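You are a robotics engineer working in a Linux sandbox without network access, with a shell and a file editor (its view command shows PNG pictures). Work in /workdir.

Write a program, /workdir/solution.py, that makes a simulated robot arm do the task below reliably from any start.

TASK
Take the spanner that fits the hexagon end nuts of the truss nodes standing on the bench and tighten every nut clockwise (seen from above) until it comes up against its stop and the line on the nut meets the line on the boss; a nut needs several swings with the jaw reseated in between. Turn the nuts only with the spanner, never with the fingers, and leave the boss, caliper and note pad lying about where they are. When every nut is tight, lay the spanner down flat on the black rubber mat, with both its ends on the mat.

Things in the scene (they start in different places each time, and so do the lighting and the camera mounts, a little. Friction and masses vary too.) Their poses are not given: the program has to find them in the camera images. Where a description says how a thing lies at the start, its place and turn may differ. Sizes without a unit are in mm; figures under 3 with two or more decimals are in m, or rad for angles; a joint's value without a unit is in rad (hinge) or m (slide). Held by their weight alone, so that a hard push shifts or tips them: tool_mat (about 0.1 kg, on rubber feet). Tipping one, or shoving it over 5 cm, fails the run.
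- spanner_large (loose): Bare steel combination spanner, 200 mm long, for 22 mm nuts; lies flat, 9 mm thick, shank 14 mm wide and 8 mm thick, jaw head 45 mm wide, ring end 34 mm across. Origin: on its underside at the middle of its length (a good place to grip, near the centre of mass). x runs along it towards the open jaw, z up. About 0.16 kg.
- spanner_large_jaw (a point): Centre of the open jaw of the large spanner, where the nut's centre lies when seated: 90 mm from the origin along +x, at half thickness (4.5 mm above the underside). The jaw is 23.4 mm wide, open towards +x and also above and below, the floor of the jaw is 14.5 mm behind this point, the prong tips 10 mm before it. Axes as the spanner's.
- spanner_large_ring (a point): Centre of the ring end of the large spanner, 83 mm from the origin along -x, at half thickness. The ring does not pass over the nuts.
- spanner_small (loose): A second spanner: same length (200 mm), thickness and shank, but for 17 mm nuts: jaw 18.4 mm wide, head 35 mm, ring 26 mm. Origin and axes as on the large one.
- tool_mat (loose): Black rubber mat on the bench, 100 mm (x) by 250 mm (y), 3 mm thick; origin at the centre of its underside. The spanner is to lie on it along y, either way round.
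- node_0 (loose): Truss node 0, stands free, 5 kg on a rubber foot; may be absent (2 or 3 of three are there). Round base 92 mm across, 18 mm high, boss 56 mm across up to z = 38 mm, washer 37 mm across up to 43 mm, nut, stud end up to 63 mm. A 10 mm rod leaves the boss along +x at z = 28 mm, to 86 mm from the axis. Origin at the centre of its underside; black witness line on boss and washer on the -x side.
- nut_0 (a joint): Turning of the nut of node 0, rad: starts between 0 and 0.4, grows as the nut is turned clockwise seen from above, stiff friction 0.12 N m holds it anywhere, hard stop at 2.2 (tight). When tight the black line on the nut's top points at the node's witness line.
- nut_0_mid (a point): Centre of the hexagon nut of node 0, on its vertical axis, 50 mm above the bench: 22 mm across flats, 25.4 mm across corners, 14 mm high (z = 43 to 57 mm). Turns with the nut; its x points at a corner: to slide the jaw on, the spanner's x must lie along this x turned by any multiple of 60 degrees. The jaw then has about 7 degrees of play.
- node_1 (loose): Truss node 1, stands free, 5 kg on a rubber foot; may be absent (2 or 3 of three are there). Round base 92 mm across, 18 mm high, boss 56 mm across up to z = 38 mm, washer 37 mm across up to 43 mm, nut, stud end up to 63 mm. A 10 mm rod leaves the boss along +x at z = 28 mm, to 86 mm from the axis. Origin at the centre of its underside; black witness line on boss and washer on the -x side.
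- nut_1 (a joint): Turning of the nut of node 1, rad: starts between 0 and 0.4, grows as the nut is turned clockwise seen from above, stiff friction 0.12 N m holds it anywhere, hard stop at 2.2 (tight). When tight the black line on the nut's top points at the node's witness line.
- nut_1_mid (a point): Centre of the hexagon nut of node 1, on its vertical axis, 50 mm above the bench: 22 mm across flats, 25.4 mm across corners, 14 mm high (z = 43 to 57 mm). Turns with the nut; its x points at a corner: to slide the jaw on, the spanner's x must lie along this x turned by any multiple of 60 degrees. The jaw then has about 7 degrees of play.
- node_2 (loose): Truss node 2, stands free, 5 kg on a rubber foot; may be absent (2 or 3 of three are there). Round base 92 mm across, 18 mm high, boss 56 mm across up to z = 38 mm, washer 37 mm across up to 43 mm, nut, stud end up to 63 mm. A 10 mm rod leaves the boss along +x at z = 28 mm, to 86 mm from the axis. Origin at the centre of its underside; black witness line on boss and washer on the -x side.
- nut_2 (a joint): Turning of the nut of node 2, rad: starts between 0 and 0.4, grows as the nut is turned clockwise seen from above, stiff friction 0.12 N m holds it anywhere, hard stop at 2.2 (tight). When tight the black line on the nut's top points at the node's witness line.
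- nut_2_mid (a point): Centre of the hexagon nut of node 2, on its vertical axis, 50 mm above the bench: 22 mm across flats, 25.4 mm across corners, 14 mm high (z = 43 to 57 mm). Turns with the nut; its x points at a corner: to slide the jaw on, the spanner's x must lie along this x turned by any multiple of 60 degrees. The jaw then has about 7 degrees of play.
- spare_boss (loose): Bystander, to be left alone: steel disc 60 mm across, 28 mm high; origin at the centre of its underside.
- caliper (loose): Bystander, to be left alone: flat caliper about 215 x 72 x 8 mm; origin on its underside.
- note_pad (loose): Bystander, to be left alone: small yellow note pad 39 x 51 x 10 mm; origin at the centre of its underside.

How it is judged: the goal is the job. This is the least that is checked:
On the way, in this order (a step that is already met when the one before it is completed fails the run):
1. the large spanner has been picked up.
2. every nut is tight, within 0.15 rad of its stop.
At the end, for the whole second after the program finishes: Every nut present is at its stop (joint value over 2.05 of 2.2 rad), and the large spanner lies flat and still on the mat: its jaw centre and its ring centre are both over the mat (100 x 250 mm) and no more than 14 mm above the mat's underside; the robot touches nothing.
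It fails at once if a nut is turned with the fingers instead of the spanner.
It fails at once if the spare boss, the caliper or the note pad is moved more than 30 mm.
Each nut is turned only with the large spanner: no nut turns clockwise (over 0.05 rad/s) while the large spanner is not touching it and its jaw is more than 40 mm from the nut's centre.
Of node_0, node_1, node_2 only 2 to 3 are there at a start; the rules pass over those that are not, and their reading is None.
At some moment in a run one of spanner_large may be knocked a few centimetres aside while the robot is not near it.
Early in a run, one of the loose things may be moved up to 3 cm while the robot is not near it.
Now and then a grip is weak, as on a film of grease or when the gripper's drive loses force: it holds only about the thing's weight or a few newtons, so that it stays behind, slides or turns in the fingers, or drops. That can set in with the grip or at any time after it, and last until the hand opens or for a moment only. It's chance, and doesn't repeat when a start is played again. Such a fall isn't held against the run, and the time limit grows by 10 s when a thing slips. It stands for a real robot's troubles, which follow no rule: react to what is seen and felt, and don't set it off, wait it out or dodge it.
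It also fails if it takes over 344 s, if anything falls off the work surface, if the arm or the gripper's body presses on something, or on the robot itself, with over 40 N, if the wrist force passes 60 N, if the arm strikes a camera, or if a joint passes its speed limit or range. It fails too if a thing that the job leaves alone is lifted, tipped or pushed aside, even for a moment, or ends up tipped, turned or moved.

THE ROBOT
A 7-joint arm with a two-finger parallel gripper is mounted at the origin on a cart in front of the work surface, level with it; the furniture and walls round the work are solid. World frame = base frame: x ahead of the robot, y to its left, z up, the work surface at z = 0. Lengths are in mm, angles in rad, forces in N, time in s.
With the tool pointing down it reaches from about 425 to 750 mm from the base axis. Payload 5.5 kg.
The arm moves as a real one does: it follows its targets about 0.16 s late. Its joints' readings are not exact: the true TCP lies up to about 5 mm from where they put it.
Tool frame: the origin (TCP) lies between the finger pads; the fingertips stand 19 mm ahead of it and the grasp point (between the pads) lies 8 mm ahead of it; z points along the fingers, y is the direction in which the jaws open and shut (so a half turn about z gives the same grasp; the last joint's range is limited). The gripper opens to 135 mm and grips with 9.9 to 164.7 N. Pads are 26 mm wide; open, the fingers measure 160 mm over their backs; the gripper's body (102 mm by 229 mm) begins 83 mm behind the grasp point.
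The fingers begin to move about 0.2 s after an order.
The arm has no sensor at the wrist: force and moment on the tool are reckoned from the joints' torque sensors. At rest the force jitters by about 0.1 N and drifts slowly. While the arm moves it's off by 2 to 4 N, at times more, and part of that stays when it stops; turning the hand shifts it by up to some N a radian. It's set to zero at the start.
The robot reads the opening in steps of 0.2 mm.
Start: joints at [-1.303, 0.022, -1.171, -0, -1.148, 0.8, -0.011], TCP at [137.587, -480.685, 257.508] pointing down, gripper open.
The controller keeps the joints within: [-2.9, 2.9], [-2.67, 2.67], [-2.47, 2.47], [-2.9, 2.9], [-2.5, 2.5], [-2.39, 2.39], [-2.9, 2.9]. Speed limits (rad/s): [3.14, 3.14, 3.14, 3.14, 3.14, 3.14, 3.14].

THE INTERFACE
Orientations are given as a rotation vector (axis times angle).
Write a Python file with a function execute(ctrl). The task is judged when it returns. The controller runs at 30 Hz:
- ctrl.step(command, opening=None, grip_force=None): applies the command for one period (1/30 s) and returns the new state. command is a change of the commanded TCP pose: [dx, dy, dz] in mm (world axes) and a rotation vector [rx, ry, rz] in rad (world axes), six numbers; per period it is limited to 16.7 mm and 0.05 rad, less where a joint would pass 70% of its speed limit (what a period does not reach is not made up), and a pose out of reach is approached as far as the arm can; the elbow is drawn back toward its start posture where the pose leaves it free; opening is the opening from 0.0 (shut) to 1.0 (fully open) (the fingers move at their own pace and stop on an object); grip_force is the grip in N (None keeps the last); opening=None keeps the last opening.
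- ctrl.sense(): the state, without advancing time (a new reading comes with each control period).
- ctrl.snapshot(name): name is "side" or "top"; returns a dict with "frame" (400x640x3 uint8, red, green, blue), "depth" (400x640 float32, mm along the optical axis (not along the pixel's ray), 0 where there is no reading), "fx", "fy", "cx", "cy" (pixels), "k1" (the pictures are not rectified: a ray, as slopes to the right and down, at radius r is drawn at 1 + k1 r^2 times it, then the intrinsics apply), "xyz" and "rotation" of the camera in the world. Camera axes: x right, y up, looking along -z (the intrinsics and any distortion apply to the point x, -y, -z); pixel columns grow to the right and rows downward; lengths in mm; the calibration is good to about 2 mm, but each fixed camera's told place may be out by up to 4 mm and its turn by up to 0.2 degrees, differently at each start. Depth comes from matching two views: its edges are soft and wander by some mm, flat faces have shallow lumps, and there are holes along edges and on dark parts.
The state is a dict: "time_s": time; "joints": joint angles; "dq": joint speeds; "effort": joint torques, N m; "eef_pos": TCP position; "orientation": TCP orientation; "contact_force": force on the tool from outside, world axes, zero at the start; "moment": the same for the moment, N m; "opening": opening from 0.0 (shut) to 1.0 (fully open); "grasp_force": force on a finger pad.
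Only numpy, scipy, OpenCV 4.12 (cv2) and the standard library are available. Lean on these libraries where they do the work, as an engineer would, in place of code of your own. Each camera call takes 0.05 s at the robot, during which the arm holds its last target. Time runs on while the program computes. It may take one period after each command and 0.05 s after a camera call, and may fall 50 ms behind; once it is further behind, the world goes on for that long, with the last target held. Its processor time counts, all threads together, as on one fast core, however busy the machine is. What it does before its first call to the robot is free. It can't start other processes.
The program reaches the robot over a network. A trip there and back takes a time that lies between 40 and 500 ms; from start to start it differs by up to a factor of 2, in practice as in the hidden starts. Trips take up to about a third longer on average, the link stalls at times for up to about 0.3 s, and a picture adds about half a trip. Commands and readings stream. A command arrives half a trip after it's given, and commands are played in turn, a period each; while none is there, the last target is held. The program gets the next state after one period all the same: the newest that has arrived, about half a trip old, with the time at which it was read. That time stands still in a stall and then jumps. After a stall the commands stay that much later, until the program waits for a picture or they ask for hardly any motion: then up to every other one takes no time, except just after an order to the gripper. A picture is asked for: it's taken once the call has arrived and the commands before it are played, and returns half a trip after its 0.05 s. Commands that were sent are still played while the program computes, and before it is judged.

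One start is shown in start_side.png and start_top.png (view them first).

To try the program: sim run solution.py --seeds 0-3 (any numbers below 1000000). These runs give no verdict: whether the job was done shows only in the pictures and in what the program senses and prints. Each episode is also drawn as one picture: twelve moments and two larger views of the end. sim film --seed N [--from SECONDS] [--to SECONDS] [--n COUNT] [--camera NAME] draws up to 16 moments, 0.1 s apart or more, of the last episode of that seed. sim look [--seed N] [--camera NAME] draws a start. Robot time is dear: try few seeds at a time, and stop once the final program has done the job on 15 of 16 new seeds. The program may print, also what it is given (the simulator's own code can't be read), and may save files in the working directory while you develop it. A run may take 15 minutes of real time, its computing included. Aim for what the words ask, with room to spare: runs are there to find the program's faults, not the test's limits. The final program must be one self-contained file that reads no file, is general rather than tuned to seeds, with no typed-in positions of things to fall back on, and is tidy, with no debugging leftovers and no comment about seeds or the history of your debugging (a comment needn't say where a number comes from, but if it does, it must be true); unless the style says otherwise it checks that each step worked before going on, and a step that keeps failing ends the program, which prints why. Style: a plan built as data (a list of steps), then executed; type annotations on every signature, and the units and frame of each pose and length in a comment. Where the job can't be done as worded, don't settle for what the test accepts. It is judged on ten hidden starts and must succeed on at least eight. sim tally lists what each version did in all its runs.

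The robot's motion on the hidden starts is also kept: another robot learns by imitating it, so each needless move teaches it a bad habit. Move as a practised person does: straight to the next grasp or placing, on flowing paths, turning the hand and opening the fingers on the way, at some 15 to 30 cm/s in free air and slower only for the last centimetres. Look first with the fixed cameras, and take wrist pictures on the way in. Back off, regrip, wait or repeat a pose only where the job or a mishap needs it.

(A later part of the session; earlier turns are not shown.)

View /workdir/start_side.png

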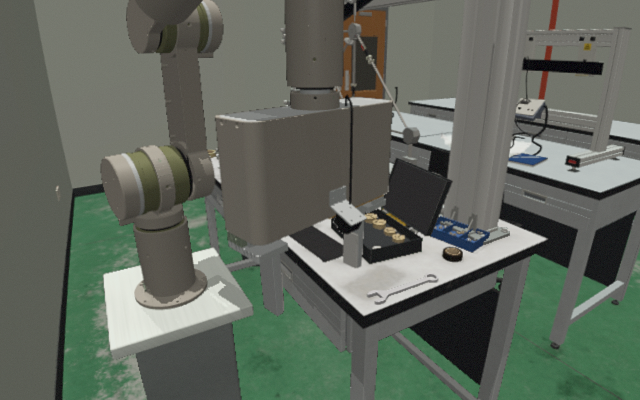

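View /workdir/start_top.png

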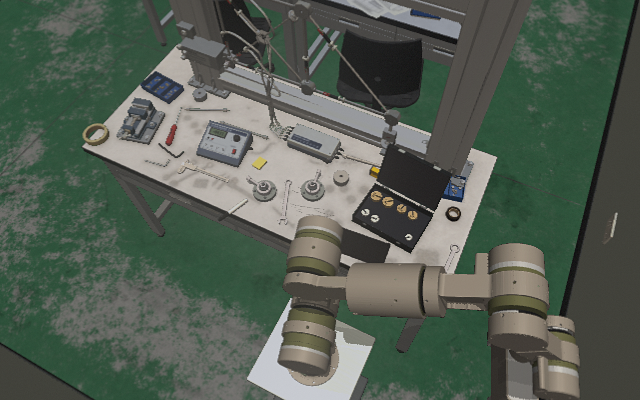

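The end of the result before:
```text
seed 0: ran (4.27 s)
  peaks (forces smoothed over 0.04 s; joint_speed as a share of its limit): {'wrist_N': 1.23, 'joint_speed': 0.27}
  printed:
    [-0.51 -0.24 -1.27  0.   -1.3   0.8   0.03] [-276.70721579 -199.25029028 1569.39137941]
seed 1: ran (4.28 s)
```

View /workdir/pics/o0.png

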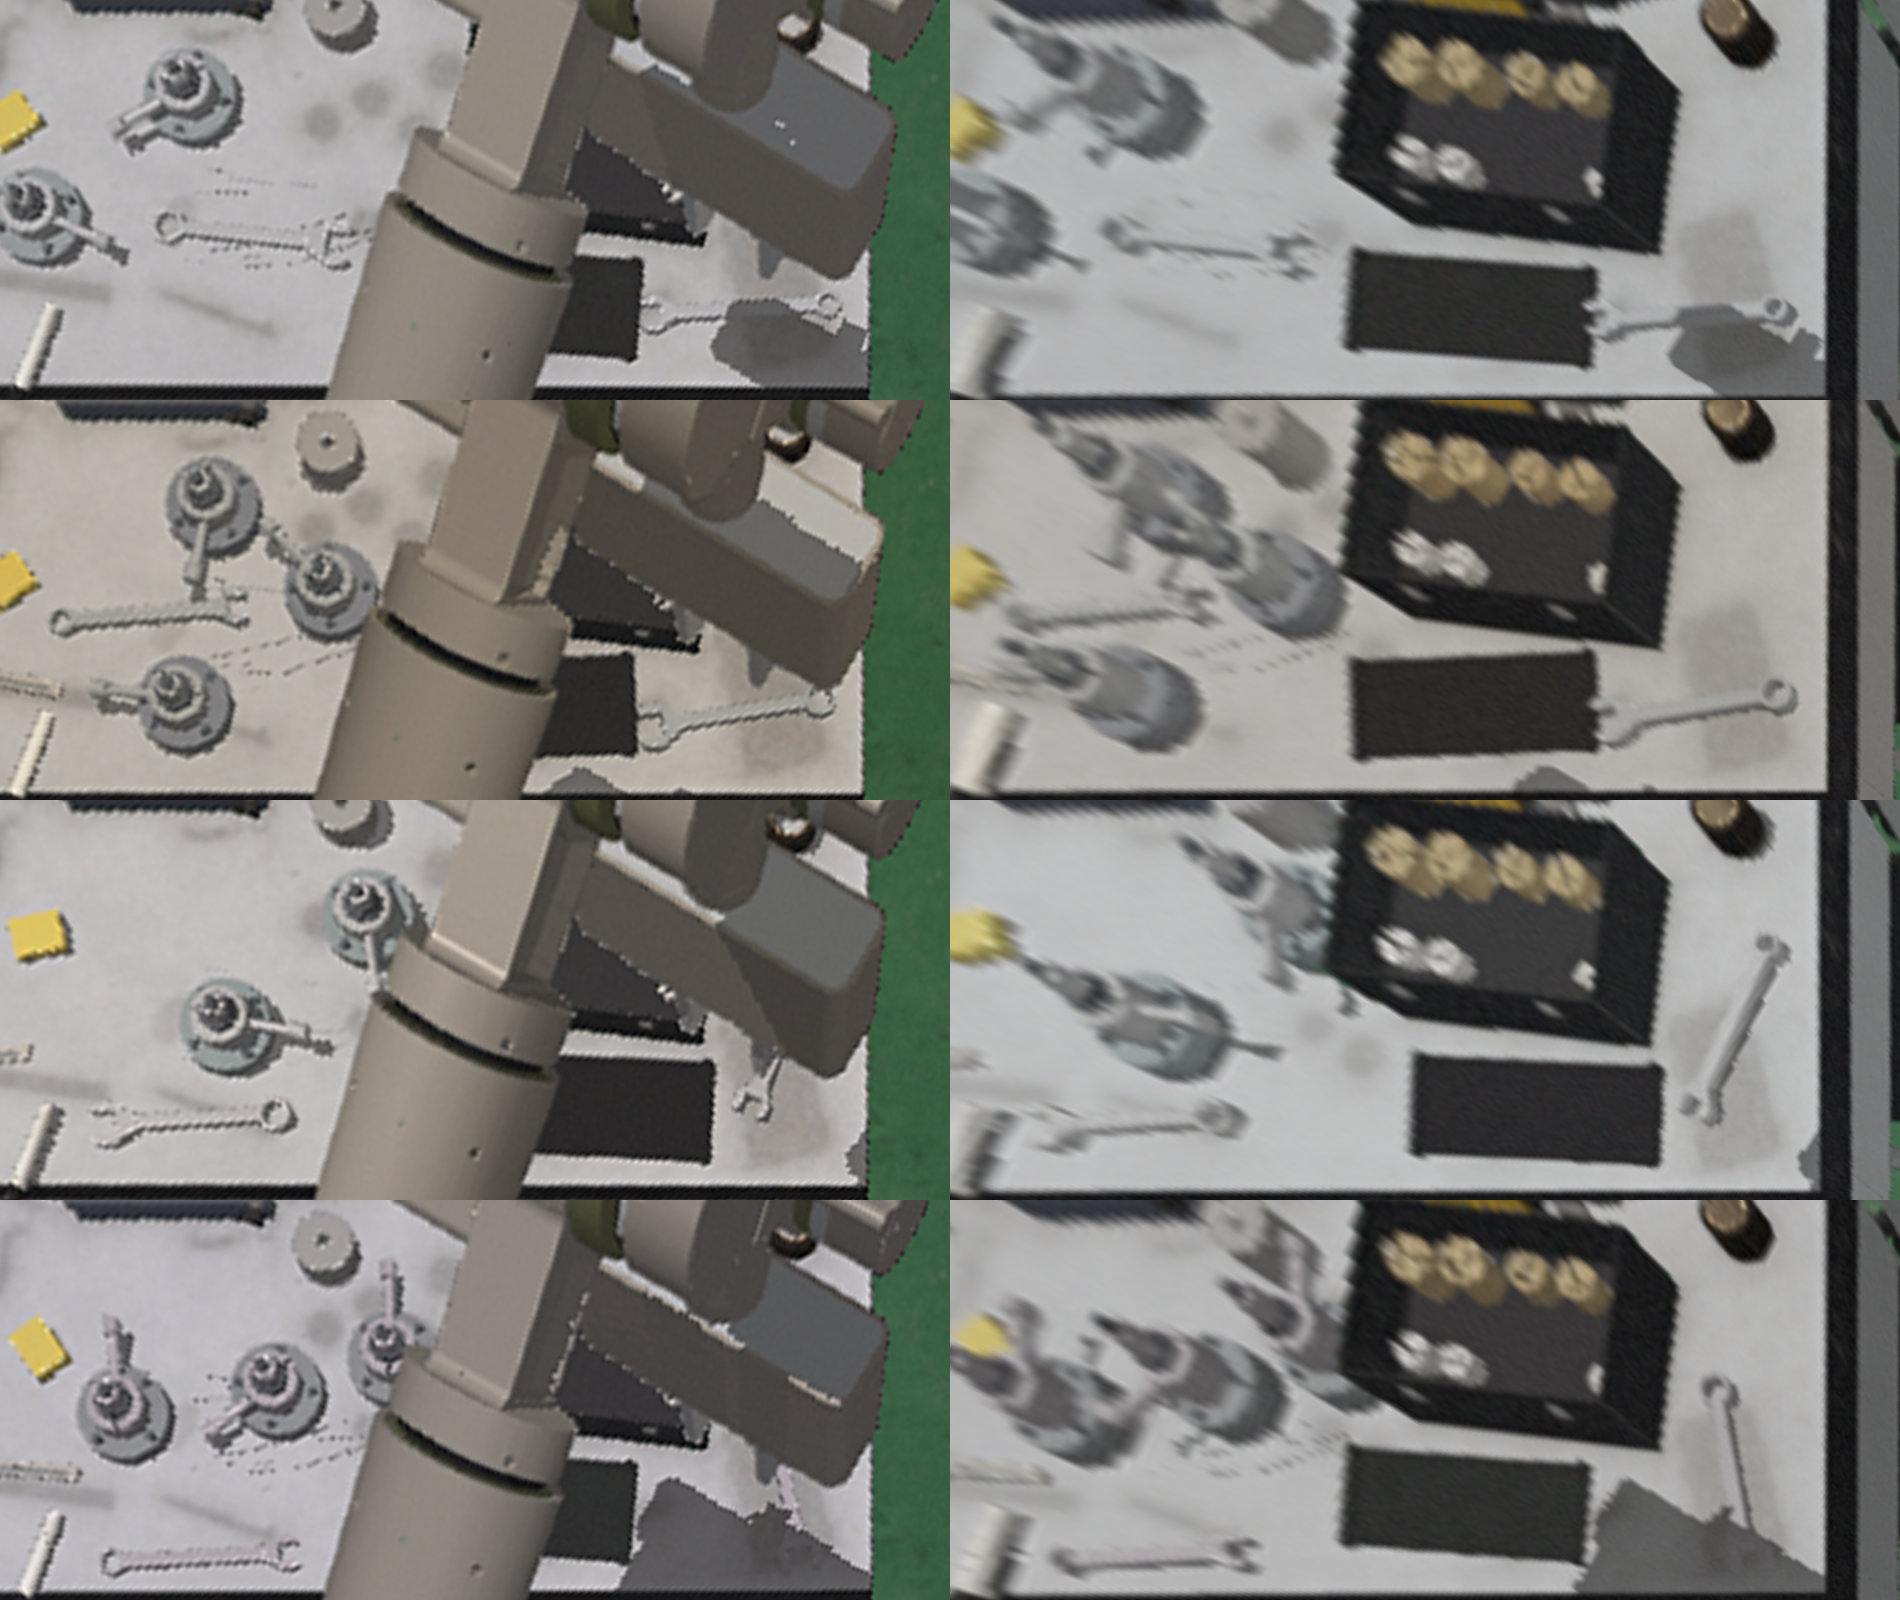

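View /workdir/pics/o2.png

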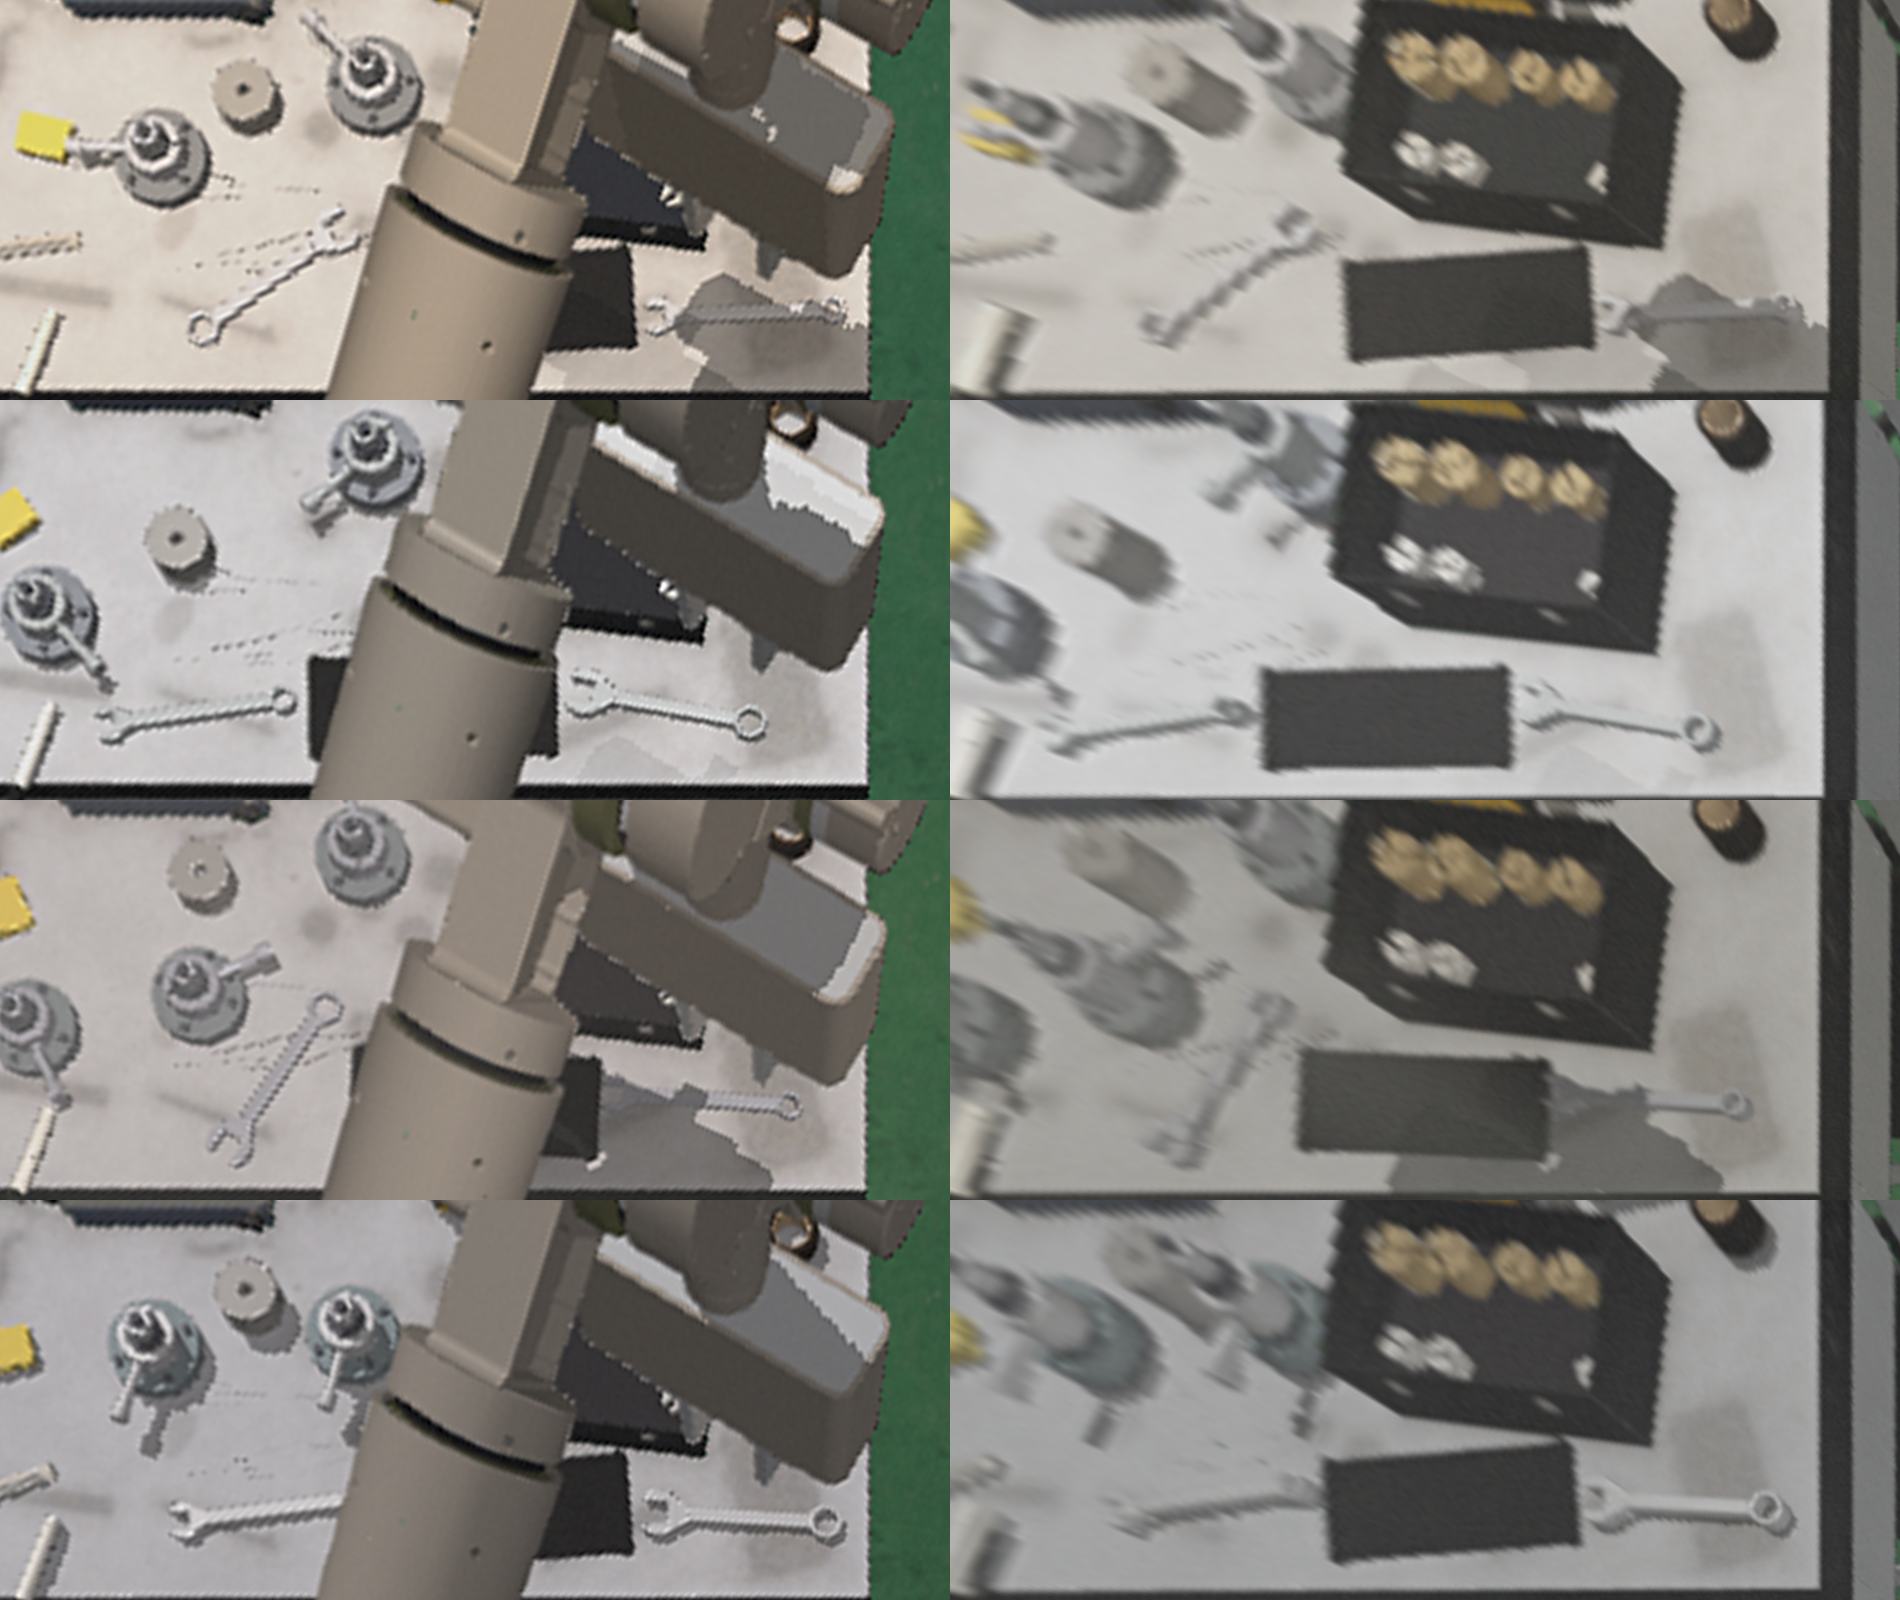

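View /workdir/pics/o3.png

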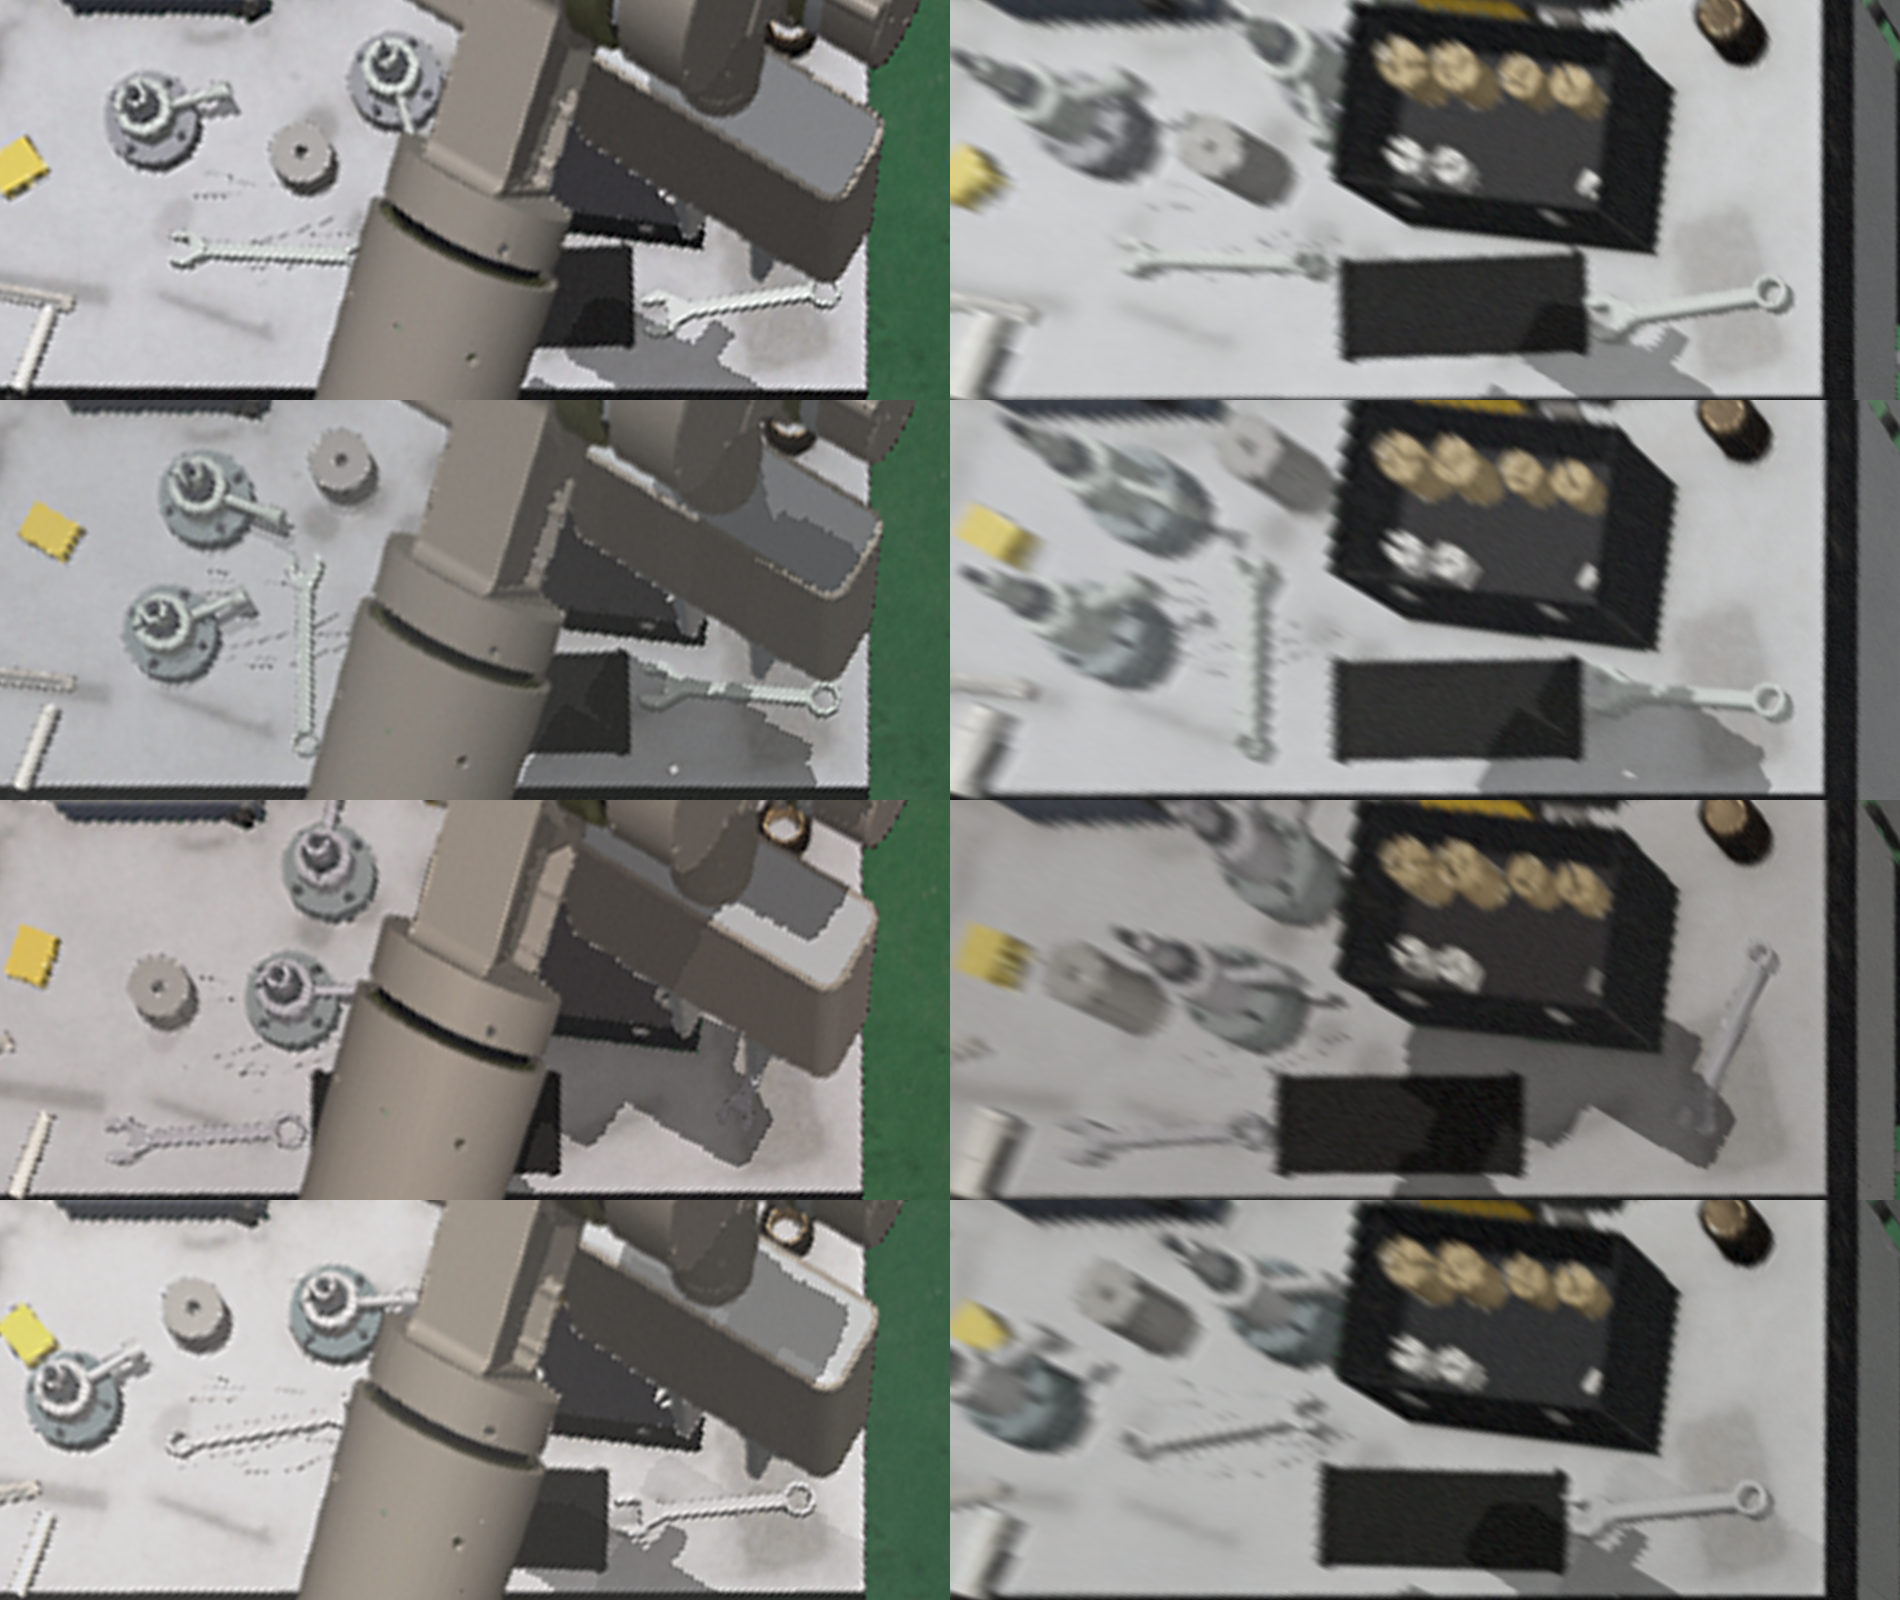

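```bash
cd /workdir; python3 - <<'E'
from ortho import *
ims=[]
for f in sorted(glob.glob('d2/s*'))[8:16]:
    d=pickle.load(open(f,'rb'))
    ims.append(np.hstack([ortho(c,c['frame'],z=9,x0=340,x1=600,y0=-400,y1=-50,s=.73)[...,::-1] for c in (d['start'][1],d['look'][0])]))
cv2.imwrite('pics/a.png',np.vstack([np.hstack(ims[i:i+2]) for i in range(0,8,2)]))
ims=[]
for f in sorted(glob.glob('d2/s*'))[8:16]:
    d=pickle.load(open(f,'rb'))
    ims.append(cv2.resize(d['start'][0]['frame'][150:220,235:355,::-1],None,fx=8,fy=8,interpolation=cv2.INTER_CUBIC))
cv2.imwrite('pics/b.png',np.vstack([np.hstack(ims[i:i+2]) for i in range(0,6,2)]))
E
```

View /workdir/pics/a.png

View /workdir/pics/b.png

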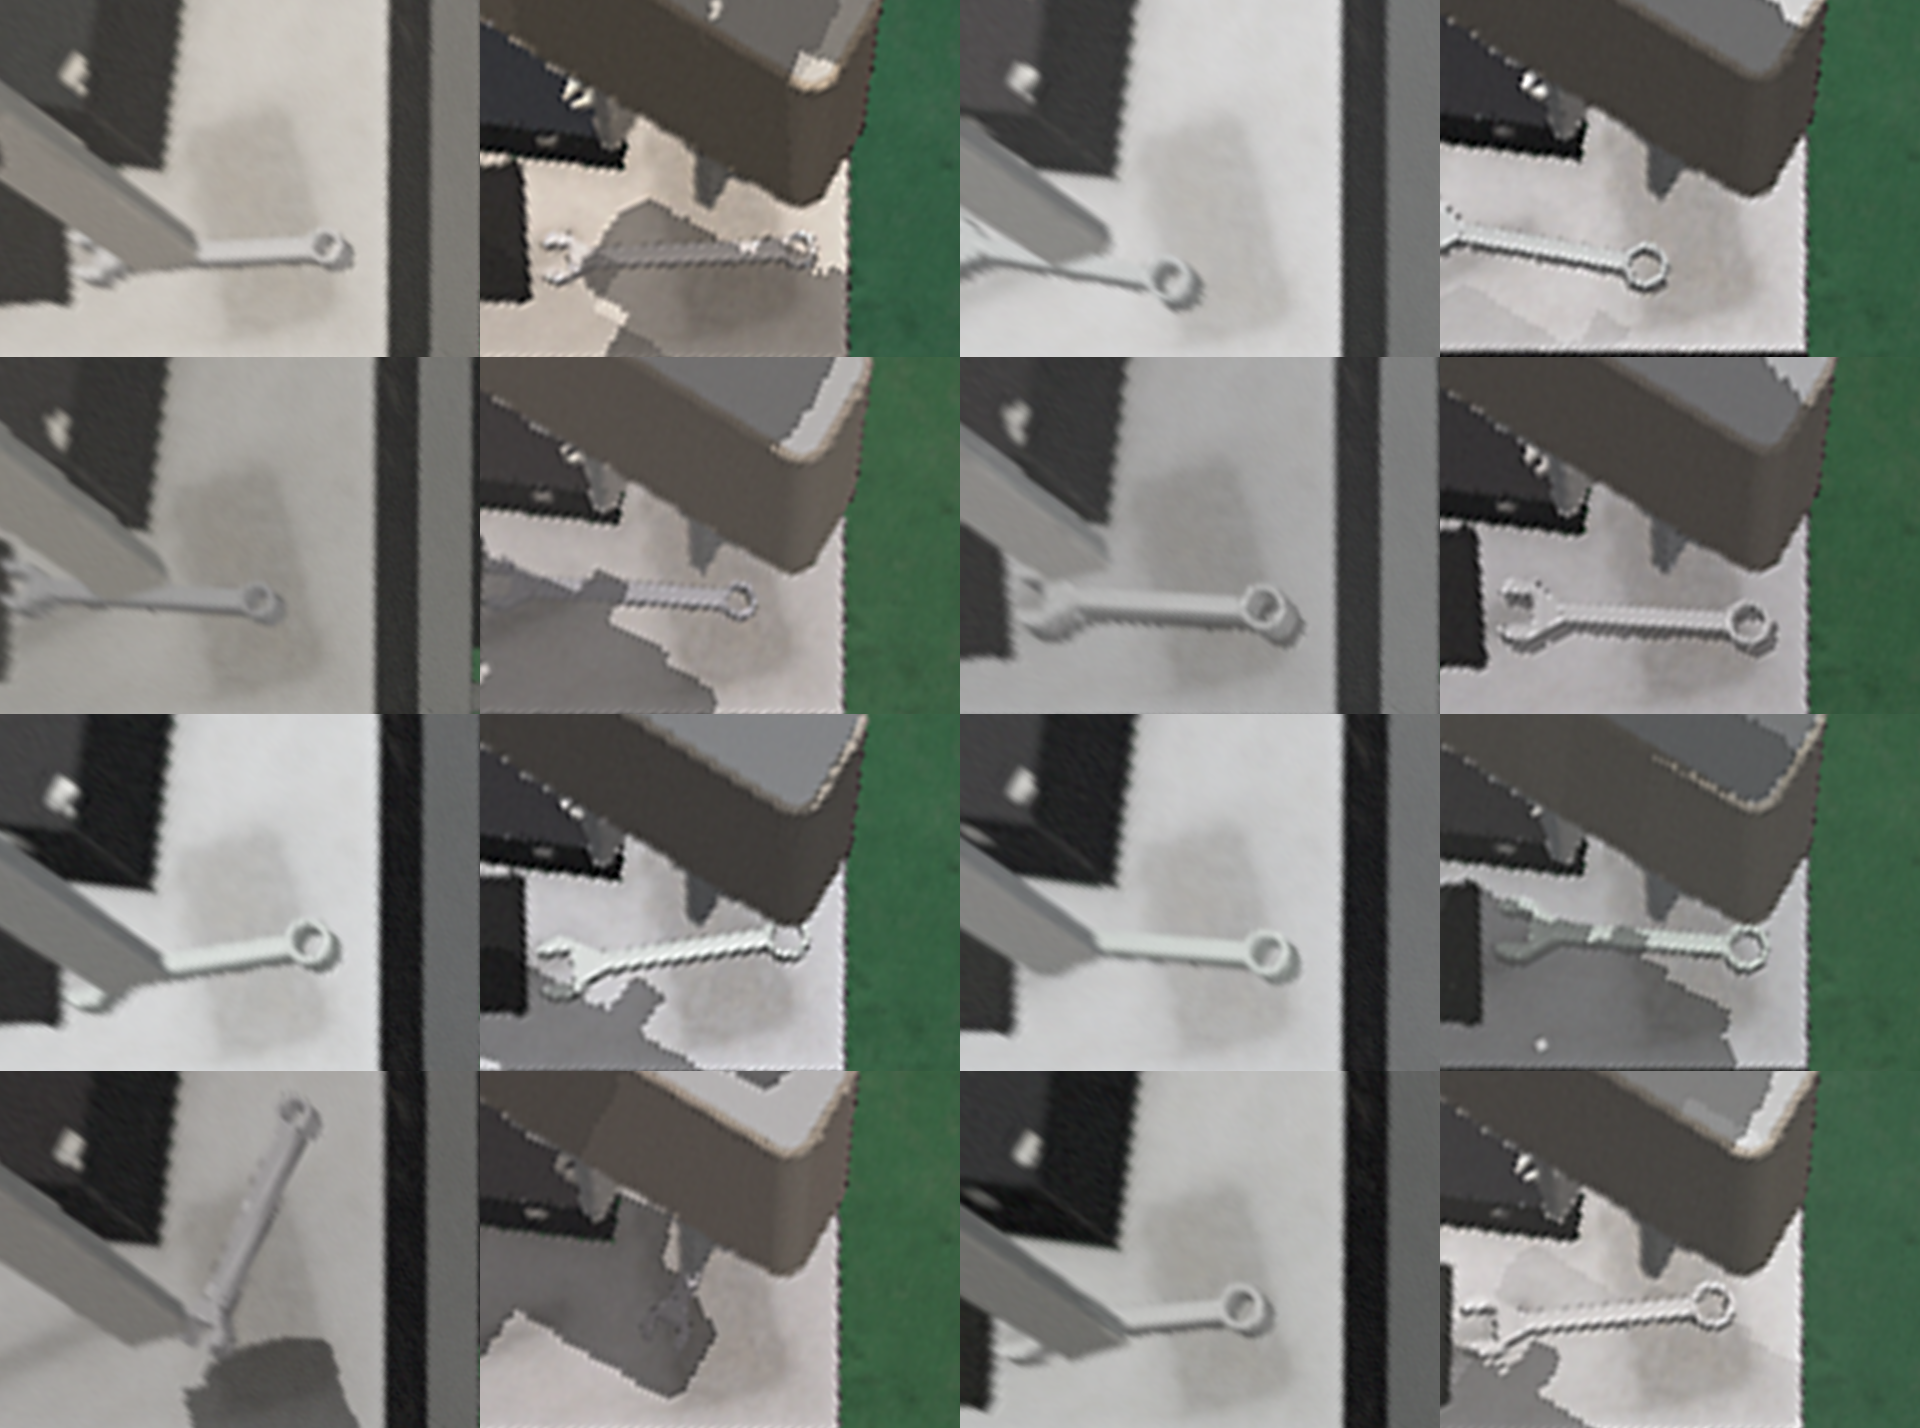

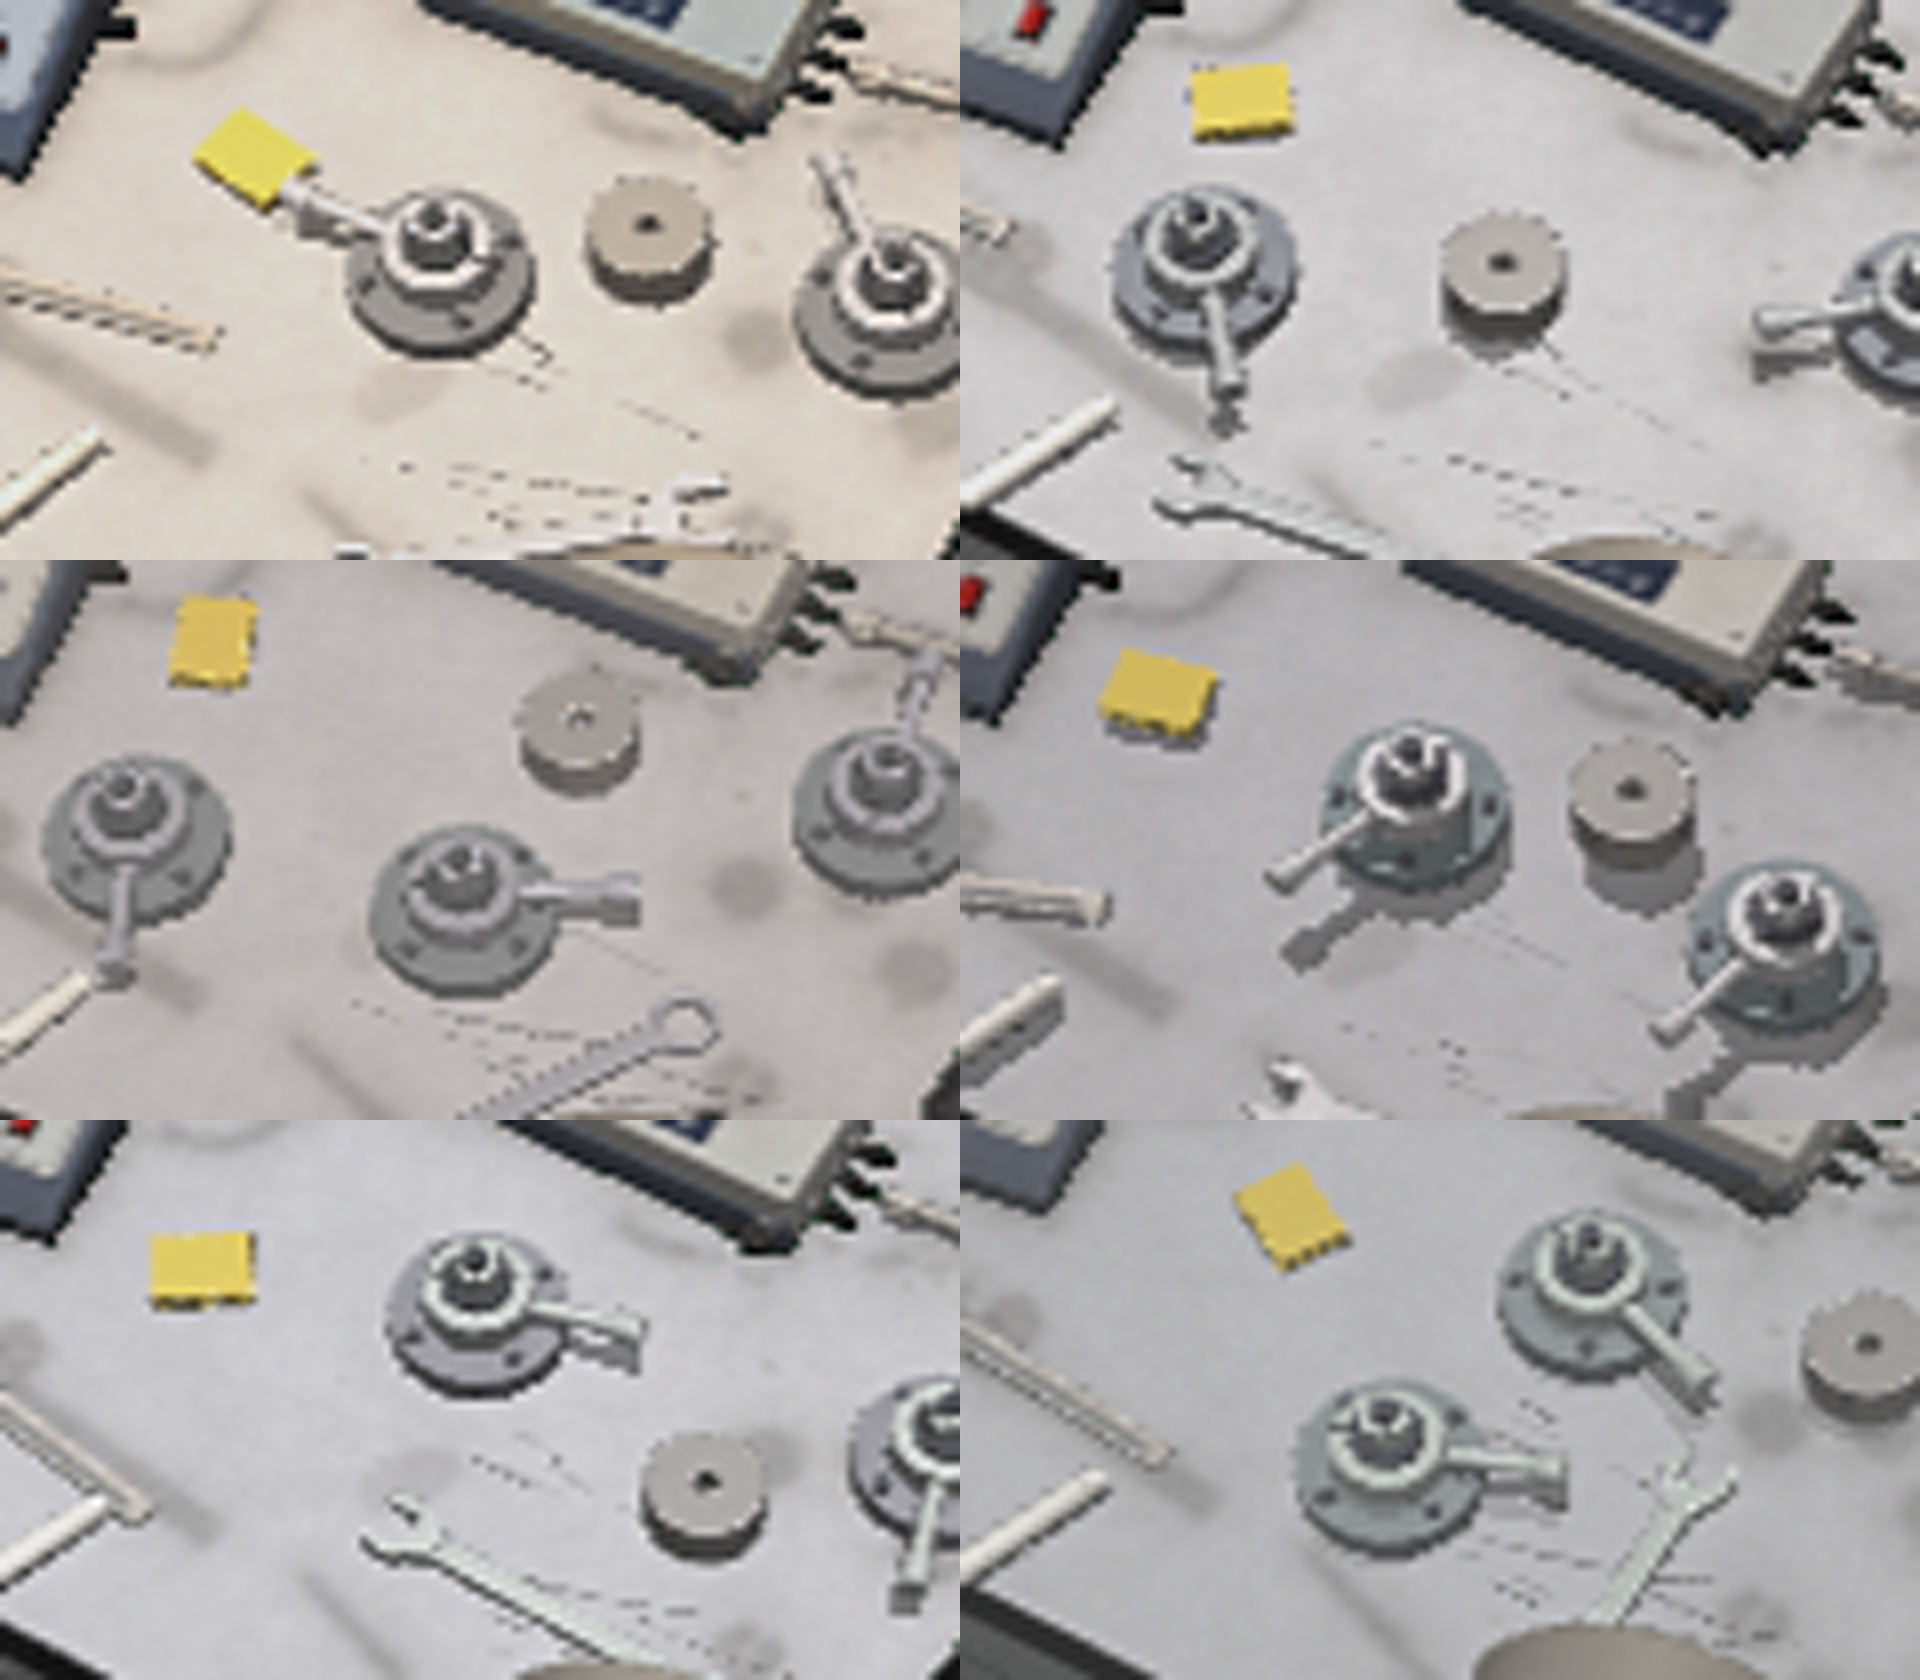

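```bash
cd /workdir; mkdir -p d3; sed -e 's/345,-185,310/250,-250,345/; s/y=2.6; n=54/y=2.1; n=42/; s/d2\//d3\//' grab2.py > grab3.py; sim run grab3.py --seeds 0-15 > logs/g3.txt; python3 - <<'E'
import re,os,glob
t=open('logs/g3.txt').read()
for m in re.finditer(r'seed (\d+): ran.*?\] \[\s*(-[\d.]+)',t,re.S):
    os.rename('d3/%d.pkl'%int(float(m[2])*-1000),'d3/s%02d.pkl'%int(m[1]))
from ortho import *
ims=[]
for f in sorted(glob.glob('d3/s*')):
    d=pickle.load(open(f,'rb'))
    ims.append(np.hstack([ortho(c,c['frame'],z=4,x0=330,x1=730,y0=-400,y1=600,s=2.0)[...,::-1] for c in d['look']]))
cv2.imwrite('pics/a.png',np.vstack([np.hstack(ims[i:i+2]) for i in range(0,16,2)]))
E
head -5 logs/g3.txt
```

View /workdir/pics/a.png

```text
seed 0: ran (3.87 s)
  peaks (forces smoothed over 0.04 s; joint_speed as a share of its limit): {'wrist_N': 1.4, 'joint_speed': 0.22}
  printed:
    [-0.81 -0.3  -1.24  0.   -1.35  0.85  0.24] [-276.70721579 -199.25029028 1569.39137941]
seed 1: ran (3.86 s)
```

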